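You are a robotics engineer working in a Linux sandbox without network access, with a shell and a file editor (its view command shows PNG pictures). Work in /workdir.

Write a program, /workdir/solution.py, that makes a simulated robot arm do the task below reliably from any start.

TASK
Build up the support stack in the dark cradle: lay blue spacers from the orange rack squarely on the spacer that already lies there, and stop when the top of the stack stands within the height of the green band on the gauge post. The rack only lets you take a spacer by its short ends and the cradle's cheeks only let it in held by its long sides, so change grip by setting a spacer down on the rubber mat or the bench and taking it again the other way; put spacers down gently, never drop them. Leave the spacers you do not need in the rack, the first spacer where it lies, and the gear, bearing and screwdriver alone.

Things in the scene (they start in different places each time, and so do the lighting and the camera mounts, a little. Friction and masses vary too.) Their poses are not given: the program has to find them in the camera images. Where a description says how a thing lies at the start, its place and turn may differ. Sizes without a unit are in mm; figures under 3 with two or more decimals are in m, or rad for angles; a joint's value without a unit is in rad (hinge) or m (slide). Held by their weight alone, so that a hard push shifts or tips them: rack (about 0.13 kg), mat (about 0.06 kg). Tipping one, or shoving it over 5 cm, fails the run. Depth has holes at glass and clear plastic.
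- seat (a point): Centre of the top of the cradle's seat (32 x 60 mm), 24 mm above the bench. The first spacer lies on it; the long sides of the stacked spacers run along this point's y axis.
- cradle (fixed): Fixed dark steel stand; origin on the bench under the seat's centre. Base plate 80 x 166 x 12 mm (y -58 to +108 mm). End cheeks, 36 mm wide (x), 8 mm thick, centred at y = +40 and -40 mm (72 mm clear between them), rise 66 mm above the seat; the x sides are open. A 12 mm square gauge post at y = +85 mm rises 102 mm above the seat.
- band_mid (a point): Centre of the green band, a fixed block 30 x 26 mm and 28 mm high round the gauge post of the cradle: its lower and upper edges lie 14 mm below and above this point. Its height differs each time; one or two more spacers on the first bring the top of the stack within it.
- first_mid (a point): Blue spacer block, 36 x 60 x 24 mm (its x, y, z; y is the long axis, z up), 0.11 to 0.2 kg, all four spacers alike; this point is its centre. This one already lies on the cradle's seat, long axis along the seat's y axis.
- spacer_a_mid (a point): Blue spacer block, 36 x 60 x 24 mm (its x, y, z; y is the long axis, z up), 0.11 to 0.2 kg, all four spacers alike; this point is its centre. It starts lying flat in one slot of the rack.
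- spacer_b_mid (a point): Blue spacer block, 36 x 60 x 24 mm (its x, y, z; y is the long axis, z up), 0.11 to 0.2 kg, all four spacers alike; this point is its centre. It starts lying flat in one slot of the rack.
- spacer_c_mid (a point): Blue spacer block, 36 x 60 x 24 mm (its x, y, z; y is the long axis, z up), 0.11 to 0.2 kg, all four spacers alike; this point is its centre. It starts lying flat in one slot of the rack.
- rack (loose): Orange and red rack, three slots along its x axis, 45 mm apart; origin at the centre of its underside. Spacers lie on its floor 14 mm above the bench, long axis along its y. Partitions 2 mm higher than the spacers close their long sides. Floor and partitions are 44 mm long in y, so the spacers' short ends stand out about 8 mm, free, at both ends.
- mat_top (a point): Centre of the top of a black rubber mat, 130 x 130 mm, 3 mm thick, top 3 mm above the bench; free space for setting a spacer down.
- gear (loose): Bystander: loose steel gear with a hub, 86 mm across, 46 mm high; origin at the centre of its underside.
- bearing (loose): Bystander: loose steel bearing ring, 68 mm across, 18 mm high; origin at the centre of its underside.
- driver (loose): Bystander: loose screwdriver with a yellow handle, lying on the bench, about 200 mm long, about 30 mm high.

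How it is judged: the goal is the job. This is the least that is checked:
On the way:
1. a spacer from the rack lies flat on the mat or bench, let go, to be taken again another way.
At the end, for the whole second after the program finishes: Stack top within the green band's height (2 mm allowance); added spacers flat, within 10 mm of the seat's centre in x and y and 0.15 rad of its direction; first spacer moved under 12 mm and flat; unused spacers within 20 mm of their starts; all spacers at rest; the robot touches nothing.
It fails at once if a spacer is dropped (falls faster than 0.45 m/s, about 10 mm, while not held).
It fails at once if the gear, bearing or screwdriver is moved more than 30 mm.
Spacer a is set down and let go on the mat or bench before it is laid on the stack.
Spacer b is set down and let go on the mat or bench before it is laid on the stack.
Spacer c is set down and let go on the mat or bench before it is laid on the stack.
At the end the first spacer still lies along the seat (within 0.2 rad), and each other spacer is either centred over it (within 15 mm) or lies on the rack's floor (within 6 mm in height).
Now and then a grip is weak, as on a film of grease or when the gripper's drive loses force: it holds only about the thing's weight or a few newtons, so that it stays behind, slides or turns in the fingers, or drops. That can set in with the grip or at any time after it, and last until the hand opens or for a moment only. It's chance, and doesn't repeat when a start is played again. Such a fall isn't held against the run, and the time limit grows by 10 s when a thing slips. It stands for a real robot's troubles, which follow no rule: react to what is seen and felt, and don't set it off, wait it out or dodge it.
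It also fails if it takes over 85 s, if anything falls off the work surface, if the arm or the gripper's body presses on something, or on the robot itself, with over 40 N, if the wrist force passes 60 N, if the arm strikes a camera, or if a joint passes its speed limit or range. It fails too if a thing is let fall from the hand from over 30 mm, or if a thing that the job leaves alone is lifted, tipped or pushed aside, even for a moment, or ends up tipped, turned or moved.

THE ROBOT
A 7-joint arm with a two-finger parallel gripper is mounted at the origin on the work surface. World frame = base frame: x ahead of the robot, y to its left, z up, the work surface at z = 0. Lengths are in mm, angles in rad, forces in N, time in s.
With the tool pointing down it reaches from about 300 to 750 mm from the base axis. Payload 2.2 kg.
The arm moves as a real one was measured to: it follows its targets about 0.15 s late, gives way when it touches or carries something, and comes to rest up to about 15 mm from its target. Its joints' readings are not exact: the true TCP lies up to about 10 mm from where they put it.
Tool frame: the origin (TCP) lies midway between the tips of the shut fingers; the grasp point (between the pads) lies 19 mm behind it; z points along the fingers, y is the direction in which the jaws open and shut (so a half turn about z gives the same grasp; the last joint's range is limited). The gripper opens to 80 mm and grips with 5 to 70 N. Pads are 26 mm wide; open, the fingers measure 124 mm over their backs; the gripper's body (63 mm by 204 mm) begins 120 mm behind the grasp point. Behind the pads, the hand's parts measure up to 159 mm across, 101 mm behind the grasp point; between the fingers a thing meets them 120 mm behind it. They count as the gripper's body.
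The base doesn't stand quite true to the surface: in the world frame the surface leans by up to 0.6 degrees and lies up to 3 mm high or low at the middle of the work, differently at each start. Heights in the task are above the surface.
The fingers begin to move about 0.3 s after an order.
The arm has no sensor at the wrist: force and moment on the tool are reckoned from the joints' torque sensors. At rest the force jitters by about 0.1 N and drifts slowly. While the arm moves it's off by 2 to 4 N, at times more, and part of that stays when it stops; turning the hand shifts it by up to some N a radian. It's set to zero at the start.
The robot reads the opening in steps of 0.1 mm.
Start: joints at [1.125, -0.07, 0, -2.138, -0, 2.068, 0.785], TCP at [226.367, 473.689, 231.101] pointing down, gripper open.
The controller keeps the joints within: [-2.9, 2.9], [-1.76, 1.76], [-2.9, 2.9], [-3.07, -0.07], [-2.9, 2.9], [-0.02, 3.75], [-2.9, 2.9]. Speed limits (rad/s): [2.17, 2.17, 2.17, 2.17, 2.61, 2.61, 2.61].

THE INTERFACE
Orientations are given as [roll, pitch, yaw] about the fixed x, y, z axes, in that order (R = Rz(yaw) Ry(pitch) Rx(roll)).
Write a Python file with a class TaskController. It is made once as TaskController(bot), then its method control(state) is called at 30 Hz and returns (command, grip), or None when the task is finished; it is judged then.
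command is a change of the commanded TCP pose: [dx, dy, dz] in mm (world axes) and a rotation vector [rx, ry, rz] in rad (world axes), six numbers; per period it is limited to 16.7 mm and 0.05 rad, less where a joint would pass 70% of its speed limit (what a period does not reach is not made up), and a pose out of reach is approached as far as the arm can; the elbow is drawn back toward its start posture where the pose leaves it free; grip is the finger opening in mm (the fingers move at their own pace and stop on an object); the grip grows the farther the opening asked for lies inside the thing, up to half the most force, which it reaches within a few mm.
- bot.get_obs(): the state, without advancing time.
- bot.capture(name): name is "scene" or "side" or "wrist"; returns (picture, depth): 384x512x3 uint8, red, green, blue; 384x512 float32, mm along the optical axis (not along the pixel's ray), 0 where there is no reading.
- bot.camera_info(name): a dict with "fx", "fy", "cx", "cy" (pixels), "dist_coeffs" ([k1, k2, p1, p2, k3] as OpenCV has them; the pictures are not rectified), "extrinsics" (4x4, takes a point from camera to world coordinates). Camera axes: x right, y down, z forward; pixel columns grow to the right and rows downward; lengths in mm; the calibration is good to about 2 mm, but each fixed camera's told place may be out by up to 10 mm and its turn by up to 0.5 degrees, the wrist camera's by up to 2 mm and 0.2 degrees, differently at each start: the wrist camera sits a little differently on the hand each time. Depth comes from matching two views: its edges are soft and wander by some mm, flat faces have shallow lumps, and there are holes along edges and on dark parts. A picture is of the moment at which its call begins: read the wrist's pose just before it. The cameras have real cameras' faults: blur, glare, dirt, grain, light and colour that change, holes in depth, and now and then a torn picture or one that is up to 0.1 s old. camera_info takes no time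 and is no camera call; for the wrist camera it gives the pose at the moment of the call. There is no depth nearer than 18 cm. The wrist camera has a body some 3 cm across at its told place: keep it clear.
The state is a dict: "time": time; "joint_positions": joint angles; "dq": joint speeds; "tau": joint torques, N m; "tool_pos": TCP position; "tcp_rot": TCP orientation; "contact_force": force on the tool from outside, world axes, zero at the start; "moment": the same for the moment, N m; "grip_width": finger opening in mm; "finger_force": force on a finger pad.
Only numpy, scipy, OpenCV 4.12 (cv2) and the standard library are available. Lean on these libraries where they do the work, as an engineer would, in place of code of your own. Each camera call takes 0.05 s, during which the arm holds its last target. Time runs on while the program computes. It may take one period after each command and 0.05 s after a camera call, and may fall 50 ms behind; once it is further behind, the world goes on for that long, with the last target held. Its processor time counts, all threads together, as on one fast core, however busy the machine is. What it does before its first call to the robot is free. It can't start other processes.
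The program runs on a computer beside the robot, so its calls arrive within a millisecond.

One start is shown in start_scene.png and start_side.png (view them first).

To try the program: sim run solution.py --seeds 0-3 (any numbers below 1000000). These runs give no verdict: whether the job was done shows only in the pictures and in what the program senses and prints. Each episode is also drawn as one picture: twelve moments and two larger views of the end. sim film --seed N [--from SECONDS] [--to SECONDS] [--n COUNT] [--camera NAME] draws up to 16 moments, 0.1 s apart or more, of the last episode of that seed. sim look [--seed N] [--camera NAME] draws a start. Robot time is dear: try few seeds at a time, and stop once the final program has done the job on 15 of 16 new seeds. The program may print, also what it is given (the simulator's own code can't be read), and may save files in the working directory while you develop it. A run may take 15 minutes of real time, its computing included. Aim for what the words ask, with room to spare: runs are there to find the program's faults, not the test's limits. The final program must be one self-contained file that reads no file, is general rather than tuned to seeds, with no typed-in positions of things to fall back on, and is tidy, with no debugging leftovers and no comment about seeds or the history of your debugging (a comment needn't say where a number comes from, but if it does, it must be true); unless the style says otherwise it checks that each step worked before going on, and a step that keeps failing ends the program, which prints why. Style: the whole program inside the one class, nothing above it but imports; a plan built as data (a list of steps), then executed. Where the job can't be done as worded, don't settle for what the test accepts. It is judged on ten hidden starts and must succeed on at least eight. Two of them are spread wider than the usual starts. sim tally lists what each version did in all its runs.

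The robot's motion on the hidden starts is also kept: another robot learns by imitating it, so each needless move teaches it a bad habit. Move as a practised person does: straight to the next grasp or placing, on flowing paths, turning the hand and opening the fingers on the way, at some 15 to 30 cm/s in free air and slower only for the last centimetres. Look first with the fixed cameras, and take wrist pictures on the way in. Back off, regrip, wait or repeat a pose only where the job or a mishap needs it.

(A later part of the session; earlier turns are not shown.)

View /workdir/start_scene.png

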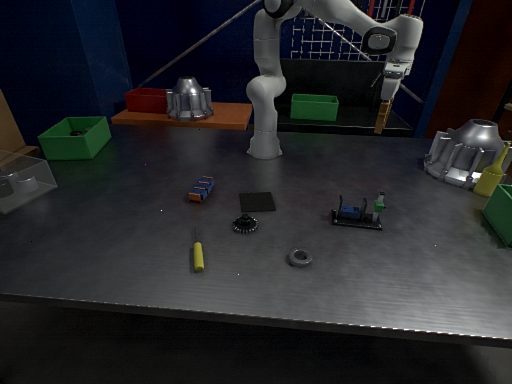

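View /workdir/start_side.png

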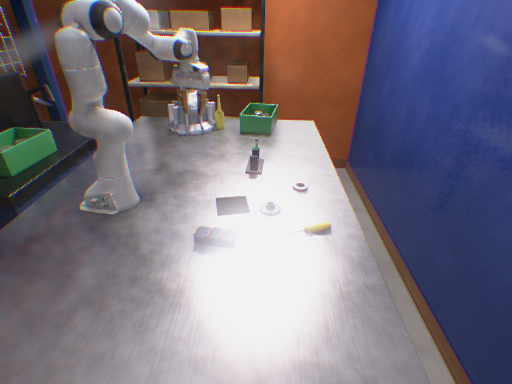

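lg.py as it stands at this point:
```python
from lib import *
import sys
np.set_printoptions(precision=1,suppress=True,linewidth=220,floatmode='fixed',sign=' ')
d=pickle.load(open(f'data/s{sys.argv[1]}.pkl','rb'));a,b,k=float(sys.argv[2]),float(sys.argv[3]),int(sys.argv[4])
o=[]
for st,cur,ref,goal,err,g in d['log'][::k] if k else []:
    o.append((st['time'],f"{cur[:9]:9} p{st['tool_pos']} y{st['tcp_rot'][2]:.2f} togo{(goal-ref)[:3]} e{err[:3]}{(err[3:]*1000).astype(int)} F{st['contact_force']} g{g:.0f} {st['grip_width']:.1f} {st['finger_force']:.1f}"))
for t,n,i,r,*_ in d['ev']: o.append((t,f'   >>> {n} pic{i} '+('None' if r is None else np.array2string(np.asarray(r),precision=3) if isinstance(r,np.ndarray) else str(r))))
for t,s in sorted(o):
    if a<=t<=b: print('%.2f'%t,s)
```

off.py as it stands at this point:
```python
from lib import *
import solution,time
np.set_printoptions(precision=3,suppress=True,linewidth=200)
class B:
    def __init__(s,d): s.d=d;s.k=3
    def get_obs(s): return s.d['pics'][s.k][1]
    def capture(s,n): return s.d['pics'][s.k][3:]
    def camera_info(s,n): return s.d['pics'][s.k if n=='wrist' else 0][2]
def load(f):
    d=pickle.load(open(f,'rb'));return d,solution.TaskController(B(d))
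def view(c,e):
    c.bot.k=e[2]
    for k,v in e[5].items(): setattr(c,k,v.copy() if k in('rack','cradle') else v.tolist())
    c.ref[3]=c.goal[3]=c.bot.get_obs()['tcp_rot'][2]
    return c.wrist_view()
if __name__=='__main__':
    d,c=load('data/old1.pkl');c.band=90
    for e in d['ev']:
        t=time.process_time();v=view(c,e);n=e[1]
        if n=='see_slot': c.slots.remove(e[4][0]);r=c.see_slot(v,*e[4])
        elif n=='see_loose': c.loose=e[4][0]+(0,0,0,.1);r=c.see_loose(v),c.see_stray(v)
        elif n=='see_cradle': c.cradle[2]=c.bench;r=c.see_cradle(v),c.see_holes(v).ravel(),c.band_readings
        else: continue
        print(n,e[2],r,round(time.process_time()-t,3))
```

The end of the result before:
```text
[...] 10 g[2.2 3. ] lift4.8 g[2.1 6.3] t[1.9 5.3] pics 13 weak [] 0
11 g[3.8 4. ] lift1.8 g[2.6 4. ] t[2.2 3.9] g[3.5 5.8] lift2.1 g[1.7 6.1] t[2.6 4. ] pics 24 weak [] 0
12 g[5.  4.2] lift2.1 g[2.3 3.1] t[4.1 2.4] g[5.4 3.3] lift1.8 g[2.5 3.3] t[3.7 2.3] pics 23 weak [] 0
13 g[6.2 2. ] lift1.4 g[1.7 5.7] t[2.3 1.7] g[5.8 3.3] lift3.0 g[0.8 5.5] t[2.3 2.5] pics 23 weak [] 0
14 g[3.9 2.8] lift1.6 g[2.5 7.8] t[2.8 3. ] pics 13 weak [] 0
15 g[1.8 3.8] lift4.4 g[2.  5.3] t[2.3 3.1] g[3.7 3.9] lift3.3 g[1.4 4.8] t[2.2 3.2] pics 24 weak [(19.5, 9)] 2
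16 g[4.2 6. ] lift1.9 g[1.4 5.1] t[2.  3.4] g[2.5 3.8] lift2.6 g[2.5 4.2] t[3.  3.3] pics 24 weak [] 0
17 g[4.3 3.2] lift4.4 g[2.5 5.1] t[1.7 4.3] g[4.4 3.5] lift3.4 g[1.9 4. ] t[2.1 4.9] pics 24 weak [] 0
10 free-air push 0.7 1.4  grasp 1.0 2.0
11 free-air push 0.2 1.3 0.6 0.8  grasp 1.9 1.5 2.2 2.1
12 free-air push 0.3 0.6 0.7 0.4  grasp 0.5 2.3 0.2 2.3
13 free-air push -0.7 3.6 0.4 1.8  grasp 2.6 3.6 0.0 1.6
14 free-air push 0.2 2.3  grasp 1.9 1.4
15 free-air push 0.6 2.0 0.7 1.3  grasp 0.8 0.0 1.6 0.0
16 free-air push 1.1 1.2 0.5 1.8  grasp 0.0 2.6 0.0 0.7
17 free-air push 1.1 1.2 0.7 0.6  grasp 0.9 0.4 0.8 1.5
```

```bash
cd /workdir; python3 lg.py 16 0 99 0 | grep -v -e holes -e '^ '; python3 lg.py 13 0 7 0;python3 lg.py 13 3 6.5 5; python3 lg.py 12 11.5 14.5 3; python3 lg.py 16 26.5 28.4 4; python3 - <<'E'
from off import *
d,c=load('data/s16.pkl');t=[]
for e in d['ev']:
    if e[1] in('see_cradle','see_new_top'):
        v=view(c,e);c.band=90;c.band_readings=[];c.read_band(v);print(e[1],e[2],c.band_readings)
        im=d['pics'][e[2]][3][...,::-1].copy();h=cv2.applyColorMap(np.clip((np.nan_to_num(v['height'])+20)*1.7,0,255).astype(np.uint8),cv2.COLORMAP_TURBO);h[np.isnan(v['height'])]=0;t+=[im,h]
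cv2.imwrite('pics/p.png',np.vstack([np.hstack(t[i:i+4]) for i in range(0,len(t)-3,4)]))
E
```

View /workdir/pics/p.png

```text
3.44    >>> see_slot pic3 [ 517.077 -282.319   50.847   -2.877]
3.66    >>> see_slot pic4 [ 517.538 -284.203   50.144   -2.894]
6.97    >>> see_mat pic5 [ 475.000   50.000   12.791    0.074]
9.99    >>> see_loose pic6 [ 472.767   49.075   36.634    1.653]
10.21    >>> see_loose pic7 [ 472.862   48.970   36.620    1.660]
12.07    >>> see_cradle pic9 [ 599.599  191.522   58.553    1.455]
12.29    >>> see_cradle pic10 [ 599.788  192.264   58.455    1.455]
12.51    >>> see_cradle pic11 [ 600.716  193.002   58.042    1.454]
14.82    >>> see_new_top pic12 [600.821 191.717  81.763  -0.115]
16.84    >>> see_slot pic13 None
17.06    >>> see_slot pic14 [ 474.354 -297.471   49.887   -2.899]
17.27    >>> see_slot pic15 [ 474.379 -297.787   49.759   -2.891]
20.49    >>> see_mat pic16 [ 475.000   50.000   12.852    0.067]
23.51    >>> see_loose pic17 [ 475.586   48.894   36.749    1.646]
23.73    >>> see_loose pic18 [ 475.663   49.034   36.767    1.642]
25.59    >>> see_cradle pic20 [ 602.801  189.573   82.373    1.448]
25.81    >>> see_cradle pic21 [ 602.779  189.607   82.258    1.448]
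26.02    >>> see_cradle pic22 [ 602.860  190.358   81.838    1.449]
27.91    >>> see_new_top pic23 [604.761 190.717 105.944  -0.111]
3.46    >>> see_slot pic3 [ 502.495 -286.111   44.435    2.694]
3.67    >>> see_slot pic4 [ 501.489 -285.897   44.044    2.685]
6.33    >>> see_mat pic5 [ 420.000 -130.000    6.195   -0.306]
3.04 take_from p[ 444.1 -139.1  109.1] y-0.17 togo[ 30.7 -86.0  -2.0] e[  8.2 -21.1  -3.9][-45  -3   3] F[ 2.4  2.7  1.0] g80 80.0 0.0
3.21 take_from p[ 458.4 -181.3  101.0] y-0.26 togo[ 15.6 -43.6  -1.9] e[  9.4 -22.5  -4.6][-45  -3   0] F[ 1.9  2.6 -0.2] g80 80.0 0.0
3.38 take_from p[ 473.8 -223.7   92.3] y-0.35 togo[  4.8 -13.4  -0.9] e[  7.6 -18.2  -4.5][-38   1   3] F[ 4.5  1.6  1.0] g80 80.0 0.0
3.46    >>> see_slot pic3 [ 502.495 -286.111   44.435    2.694]
3.59 take_from p[ 489.3 -261.6   79.2] y-0.43 togo[ 3.5 -4.1 -0.8] e[  4.0 -10.2   5.3][-16   4  11] F[ 4.1  2.7 -0.8] g80 80.0 0.0
3.67    >>> see_slot pic4 [ 501.489 -285.897   44.044    2.685]
3.81 take_from p[ 497.7 -280.7   80.9] y-0.46 togo[  0.0   0.0 -21.2] e[ 2.7 -3.4  1.6][ 5  0  8] F[ 4.3  2.2  0.5] g80 80.0 0.0
3.98 grasp     p[ 496.8 -283.8   75.1] y-0.47 togo[  0.0   0.0 -31.6] e[ 4.5 -1.8 -7.1][12 -8 -1] F[ 3.7  2.1  1.6] g80 80.0 0.0
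4.14 grasp     p[ 498.3 -283.0   60.4] y-0.46 togo[  0.0   0.0 -14.9] e[ 3.1 -2.8 -9.0][  7 -19  -4] F[ 2.6  1.7  0.5] g80 80.0 0.0
4.31 grasp     p[ 501.8 -284.8   43.5] y-0.46 togo[ 0.0  0.0 -1.6] e[-0.3 -1.1 -8.1][  2 -13  -1] F[ 4.0  1.3  1.2] g80 80.0 0.0
4.47 grasp     p[ 502.8 -287.0   28.9] y-0.46 togo[ 0.0  0.0 -0.0] e[-1.3  1.1 -1.8][ 0 -8  0] F[ 3.5  2.1  0.3] g48 80.0 0.0
4.64 grasp     p[ 504.1 -287.6   26.1] y-0.46 togo[ 0.0  0.0 -0.0] e[-2.6  1.7 -0.8][ 2 -3 -4] F[ 3.0  2.9  0.7] g48 80.0 0.0
4.81 grasp     p[ 504.8 -286.5   25.2] y-0.46 togo[ 0.0  0.0 -0.0] e[-3.3  0.6 -0.1][  3  -3 -10] F[ 3.0  2.6  0.6] g48 76.6 0.0
4.97 grasp     p[ 505.3 -285.5   24.0] y-0.46 togo[ 0.0  0.0 -0.0] e[-3.8 -0.4  1.1][  2  -1 -13] F[ 2.9  2.0  1.5] g48 61.0 0.7
5.14 set_on_ma p[ 505.2 -285.8   23.8] y-0.45 togo[-81.5 155.9  39.9] e[-3.7 -0.1  2.7][ -6   0 -11] F[ 4.0  2.9  1.2] g48 58.0 34.9
5.31 set_on_ma p[ 504.0 -287.2   27.1] y-0.44 togo[-81.5 155.8  18.7] e[-2.5  1.3 11.4][-17   2  -4] F[ 2.7  2.6 -2.4] g48 58.0 34.9
5.47 set_on_ma p[ 503.9 -288.3   48.0] y-0.44 togo[-78.9 150.9   2.7] e[-3.2  3.8  9.5][-14  14   0] F[ 4.3  2.0 -2.5] g48 58.0 34.9
5.64 set_on_ma p[ 496.5 -279.4   70.1] y-0.45 togo[-68.4 130.9   0.0] e[-1.2  5.3 -2.1][ 0  5 -5] F[ 4.2  1.6 -0.1] g48 58.0 34.9
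5.81 set_on_ma p[ 483.7 -260.2   72.6] y-0.44 togo[-49.8  95.3  -0.2] e[-1.7 11.6 -2.3][ 16 -10  -6] F[ 3.9  1.4 -0.7] g48 58.0 34.9
5.97 set_on_ma p[ 470.3 -231.7   70.3] y-0.41 togo[-28.4  54.4  -7.5] e[-7.7 20.2 -1.2][ 28 -22  -2] F[ 3.3  2.0 -0.2] g48 58.0 34.9
6.14 set_on_ma p[ 453.5 -193.6   64.9] y-0.38 togo[-10.8  20.7  -0.1] e[-10.8  20.1  -1.9][ 29 -16   1] F[ 3.5  1.9 -0.0] g48 58.0 34.9
6.33    >>> see_mat pic5 [ 420.000 -130.000    6.195   -0.306]
6.36 set_on_ma p[ 428.6 -147.8   56.2] y-0.33 togo[ -0.7   1.3 -14.7] e[-3.0  7.2  2.2][12 -8  2] F[ 2.7  3.5 -2.0] g48 58.0 34.9
11.57 lay_on_st p[ 440.1   90.0   22.5] y1.40 togo[  24.3  246.2   65.7] e[-2.3  9.8 16.4][-13   4   8] F[-1.9  0.1 -2.9] g24 33.3 34.9
11.68 lay_on_st p[ 438.9   97.8   38.4] y1.40 togo[  22.0  223.4   46.7] e[  0.4  17.5  17.5][-14   2  10] F[-0.9 -1.4 -2.9] g24 33.3 34.9
11.78 lay_on_st p[ 437.1  113.8   59.7] y1.39 togo[  19.4  196.5   28.2] e[  4.4  22.9  14.4][-10   0  10] F[-1.4 -1.1 -0.2] g24 33.3 34.9
11.88 lay_on_st p[ 437.1  137.2   82.4] y1.39 togo[  16.6  168.6   14.0] e[  6.9  24.9   9.2][-5 -1 13] F[-1.7 -1.0 -1.4] g24 33.3 34.9
11.97 lay_on_st p[ 438.5  163.9  101.5] y1.38 togo[  13.9  140.8    4.6] e[  8.1  25.2   4.2][-1 -2 16] F[-1.1 -0.6 -0.8] g24 33.3 34.9
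12.07 lay_on_st p[ 440.6  190.2  114.3] y1.37 togo[  11.1  112.9    0.3] e[  8.7  26.4   1.2][ 0 -1 17] F[-1.6 -0.9 -1.8] g24 33.3 34.9
12.18 lay_on_st p[ 444.2  216.7  121.0] y1.37 togo[  8.4  85.0   0.0] e[ 7.9 27.7 -0.5][  0   2  17] F[-1.6 -1.0 -0.6] g24 33.3 34.9
12.26    >>> see_cradle pic9 [ 473.114  359.514   53.177    1.348]
12.26    >>> see_holes pic9 [[ 13.597   0.753]
 [-18.545   0.822]]
12.32 lay_on_st p[ 452.1  259.7  119.6] y1.37 togo[13.1 43.6 -0.0] e[  4.2  26.2   2.5][  0  12   9] F[-1.1  2.0 -0.9] g24 33.3 34.9
12.43 lay_on_st p[ 456.6  284.4  115.2] y1.36 togo[  6.5  15.5   0.0] e[  2.3  23.2   7.6][ 0 16 -6] F[-1.7 -2.2 -2.6] g24 33.3 34.9
12.47    >>> see_cradle pic10 [ 473.196  359.925   53.469    1.347]
12.47    >>> see_holes pic10 [[ 13.453   0.717]
 [-18.441   0.814]]
12.57 lay_on_st p[ 464.3  325.6  115.4] y1.36 togo[ 2.5  5.1  0.0] e[  1.8  14.0   7.0][ -4  16 -10] F[-2.8  0.8 -2.5] g24 33.3 34.9
12.69    >>> see_cradle pic11 [ 472.681  361.046   53.410    1.327]
12.69    >>> see_holes pic11 [[ 13.444   0.758]
 [-18.492   0.821]]
12.72 lay_on_st p[ 470.4  350.7  119.3] y1.36 togo[-0.1  0.4 -9.1] e[ 0.5  3.9  2.2][-12   7  -9] F[-1.7  1.8 -1.7] g24 33.3 34.9
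12.82 lay_on_st p[ 472.5  357.7  120.5] y1.36 togo[ 0.0  0.0 -4.9] e[-0.4  1.0 -3.5][-20   2  -9] F[-1.5  0.9 -0.7] g24 33.3 34.9
12.93 touch_dow p[ 471.8  359.0  115.9] y1.34 togo[  0.0   0.0 -55.5] e[ 0.7  1.2 -6.2][-14  -4 -11] F[-1.4  1.1 -0.8] g24 33.3 34.9
13.03 touch_dow p[ 469.6  357.7  107.9] y1.34 togo[  0.0   0.0 -45.5] e[ 3.0  3.1 -7.1][-12 -16 -17] F[-2.0  1.1 -0.4] g24 33.3 34.9
13.12 touch_dow p[ 470.2  358.4   99.2] y1.34 togo[  0.0   0.0 -35.5] e[ 2.5  2.6 -8.1][ -9 -18 -16] F[-2.5  0.6 -0.7] g24 33.3 34.9
13.22 touch_dow p[ 472.6  360.7   90.4] y1.33 togo[  0.0   0.0 -26.2] e[ 0.1  0.4 -9.1][ -5 -14 -12] F[-2.4  0.5 -0.8] g24 33.3 34.9
13.32 touch_dow p[ 474.5  362.5   81.1] y1.33 togo[  0.0   0.0 -19.9] e[-1.8 -1.4 -8.5][ -2 -11  -8] F[-1.7  0.9 -0.8] g24 33.3 34.9
13.43 touch_dow p[ 475.1  363.0   71.9] y1.33 togo[  0.0   0.0 -16.9] e[-2.4 -2.0 -5.6][-1 -8 -6] F[-1.5  0.8 -1.4] g24 33.3 34.9
13.53 touch_dow p[ 474.8  362.7   65.6] y1.33 togo[  0.0   0.0 -14.9] e[-2.2 -1.6 -3.1][ 0 -7 -4] F[-2.5  0.7 -1.5] g24 33.3 34.9
13.62 touch_dow p[ 474.4  362.0   62.9] y1.33 togo[  0.0   0.0 -12.9] e[-1.7 -1.0 -3.0][ 0 -5 -2] F[-1.6  0.0 -0.3] g24 33.3 34.9
13.72 touch_dow p[ 473.9  361.5   61.1] y1.33 togo[  0.0   0.0 -10.9] e[-1.2 -0.5 -3.4][ 0 -5  0] F[-2.1  0.1 -0.4] g24 33.3 34.9
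13.82 touch_dow p[ 473.2  360.7   59.0] y1.33 togo[ 0.0  0.0 -8.9] e[-0.5  0.3 -3.4][-1 -4  1] F[-1.7  0.6 -0.0] g24 33.3 34.9
13.93 touch_dow p[ 472.5  359.8   56.9] y1.33 togo[ 0.0  0.0 -6.9] e[ 0.1  1.3 -3.3][-1 -4  3] F[-1.5  0.5  1.4] g24 33.3 34.9
14.03 release   p[ 473.0  359.9   56.6] y1.33 togo[ 0.0  0.0  0.0] e[-0.4  1.1 -3.4][-1 -3  6] F[-2.1 -0.0  4.0] g80 33.3 34.9
14.12 release   p[ 473.5  360.2   56.7] y1.33 togo[ 0.0  0.0  0.0] e[-0.8  0.8 -2.7][-1 -2  7] F[-1.6  0.6  2.7] g80 33.3 34.9
14.22 release   p[ 473.5  360.1   56.7] y1.33 togo[ 0.0  0.0  0.0] e[-0.8  0.9 -2.3][-2 -3  8] F[-1.8  0.4  3.5] g80 33.3 34.9
14.32 release   p[ 473.5  360.1   56.7] y1.33 togo[ 0.0  0.0  0.0] e[-0.8  0.9 -2.2][-2 -3  9] F[-2.4  0.5  4.7] g80 34.6 12.6
14.43 check_sta p[ 473.7  359.8   56.6] y1.33 togo[  0.0   0.0  97.5] e[-1.0  1.3 -1.4][-2 -5 10] F[-1.5  0.5  1.9] g80 42.6 0.0
26.56 touch_dow p[ 601.6  190.8   97.2] y1.45 togo[  0.0   0.0 -15.9] e[ 1.3 -0.4 -4.9][ -2  -5 -22] F[-0.2  0.2 -2.5] g24 33.9 34.9
26.69 touch_dow p[ 604.4  190.8   93.3] y1.45 togo[  0.0   0.0 -13.2] e[-1.6 -0.4 -4.8][ -1  -5 -15] F[ 0.4  0.5 -1.5] g24 33.9 34.9
26.82 touch_dow p[ 604.9  191.1   90.3] y1.45 togo[  0.0   0.0 -10.6] e[-2.0 -0.8 -4.8][  0  -5 -10] F[ 2.0  0.2 -0.6] g24 33.9 34.9
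26.96 touch_dow p[ 603.6  190.6   86.0] y1.45 togo[ 0.0  0.0 -7.9] e[-0.7 -0.3 -3.2][ 0 -5 -6] F[ 2.0  0.1 -0.4] g24 33.9 34.9
27.09 release   p[ 604.5  190.5   84.7] y1.45 togo[ 0.0  0.0  0.0] e[-1.6 -0.1 -2.4][ 0 -3  0] F[ 0.9 -0.3  3.5] g80 33.9 34.9
27.23 release   p[ 605.0  190.5   84.8] y1.45 togo[ 0.0  0.0  0.0] e[-2.1 -0.2 -2.1][ 0 -4  1] F[ 0.5 -0.1  2.4] g80 33.9 34.9
27.36 release   p[ 605.0  190.5   84.8] y1.45 togo[ 0.0  0.0  0.0] e[-2.2 -0.1 -2.0][ 0 -5  2] F[ 0.2 -0.1  4.1] g80 35.2 7.8
27.49 check_sta p[ 604.8  189.8   84.4] y1.45 togo[  0.0   0.0  71.3] e[-1.9  0.6 -0.1][ 0 -7  2] F[ 1.0 -0.2  0.7] g80 46.4 0.0
27.62 check_sta p[ 605.4  189.5   85.7] y1.45 togo[  0.0   0.0  54.8] e[-2.5  0.9  7.0][ 0 -7  4] F[ 1.0 -0.4 -0.7] g80 59.5 0.0
27.76 check_sta p[ 608.9  190.3   97.6] y1.45 togo[  0.0   0.0  30.4] e[-6.1  0.0 13.0][ 0 -1 19] F[ 0.8 -0.0 -1.2] g80 72.8 0.0
27.91    >>> see_new_top pic23 [604.761 190.717 105.944  -0.111]
27.94 check_sta p[ 603.0  187.5  132.0] y1.45 togo[ 0.0  0.0  6.8] e[-0.2  2.8  7.0][ 0 -6 19] F[ 0.5 -1.7 -0.1] g80 79.9 0.0
28.07 check_sta p[ 597.2  186.4  150.2] y1.44 togo[ 0.0  0.0  0.2] e[ 5.6  4.0  2.3][ 5 -7 13] F[ 0.4 -0.2  0.0] g80 80.0 0.0
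28.21 check_sta p[ 596.4  187.2  155.8] y1.44 togo[ 0.0  0.0  0.0] e[ 6.4  3.1  2.2][ 9 -4  8] F[ 0.2 -0.2 -0.3] g80 80.0 0.0
see_cradle 9 []
see_cradle 10 [81.87253761291504]
see_cradle 11 [91.88274002075195]
see_new_top 12 []
see_cradle 20 []
see_cradle 21 []
see_cradle 22 []
see_new_top 23 [91.67426872253418]
```

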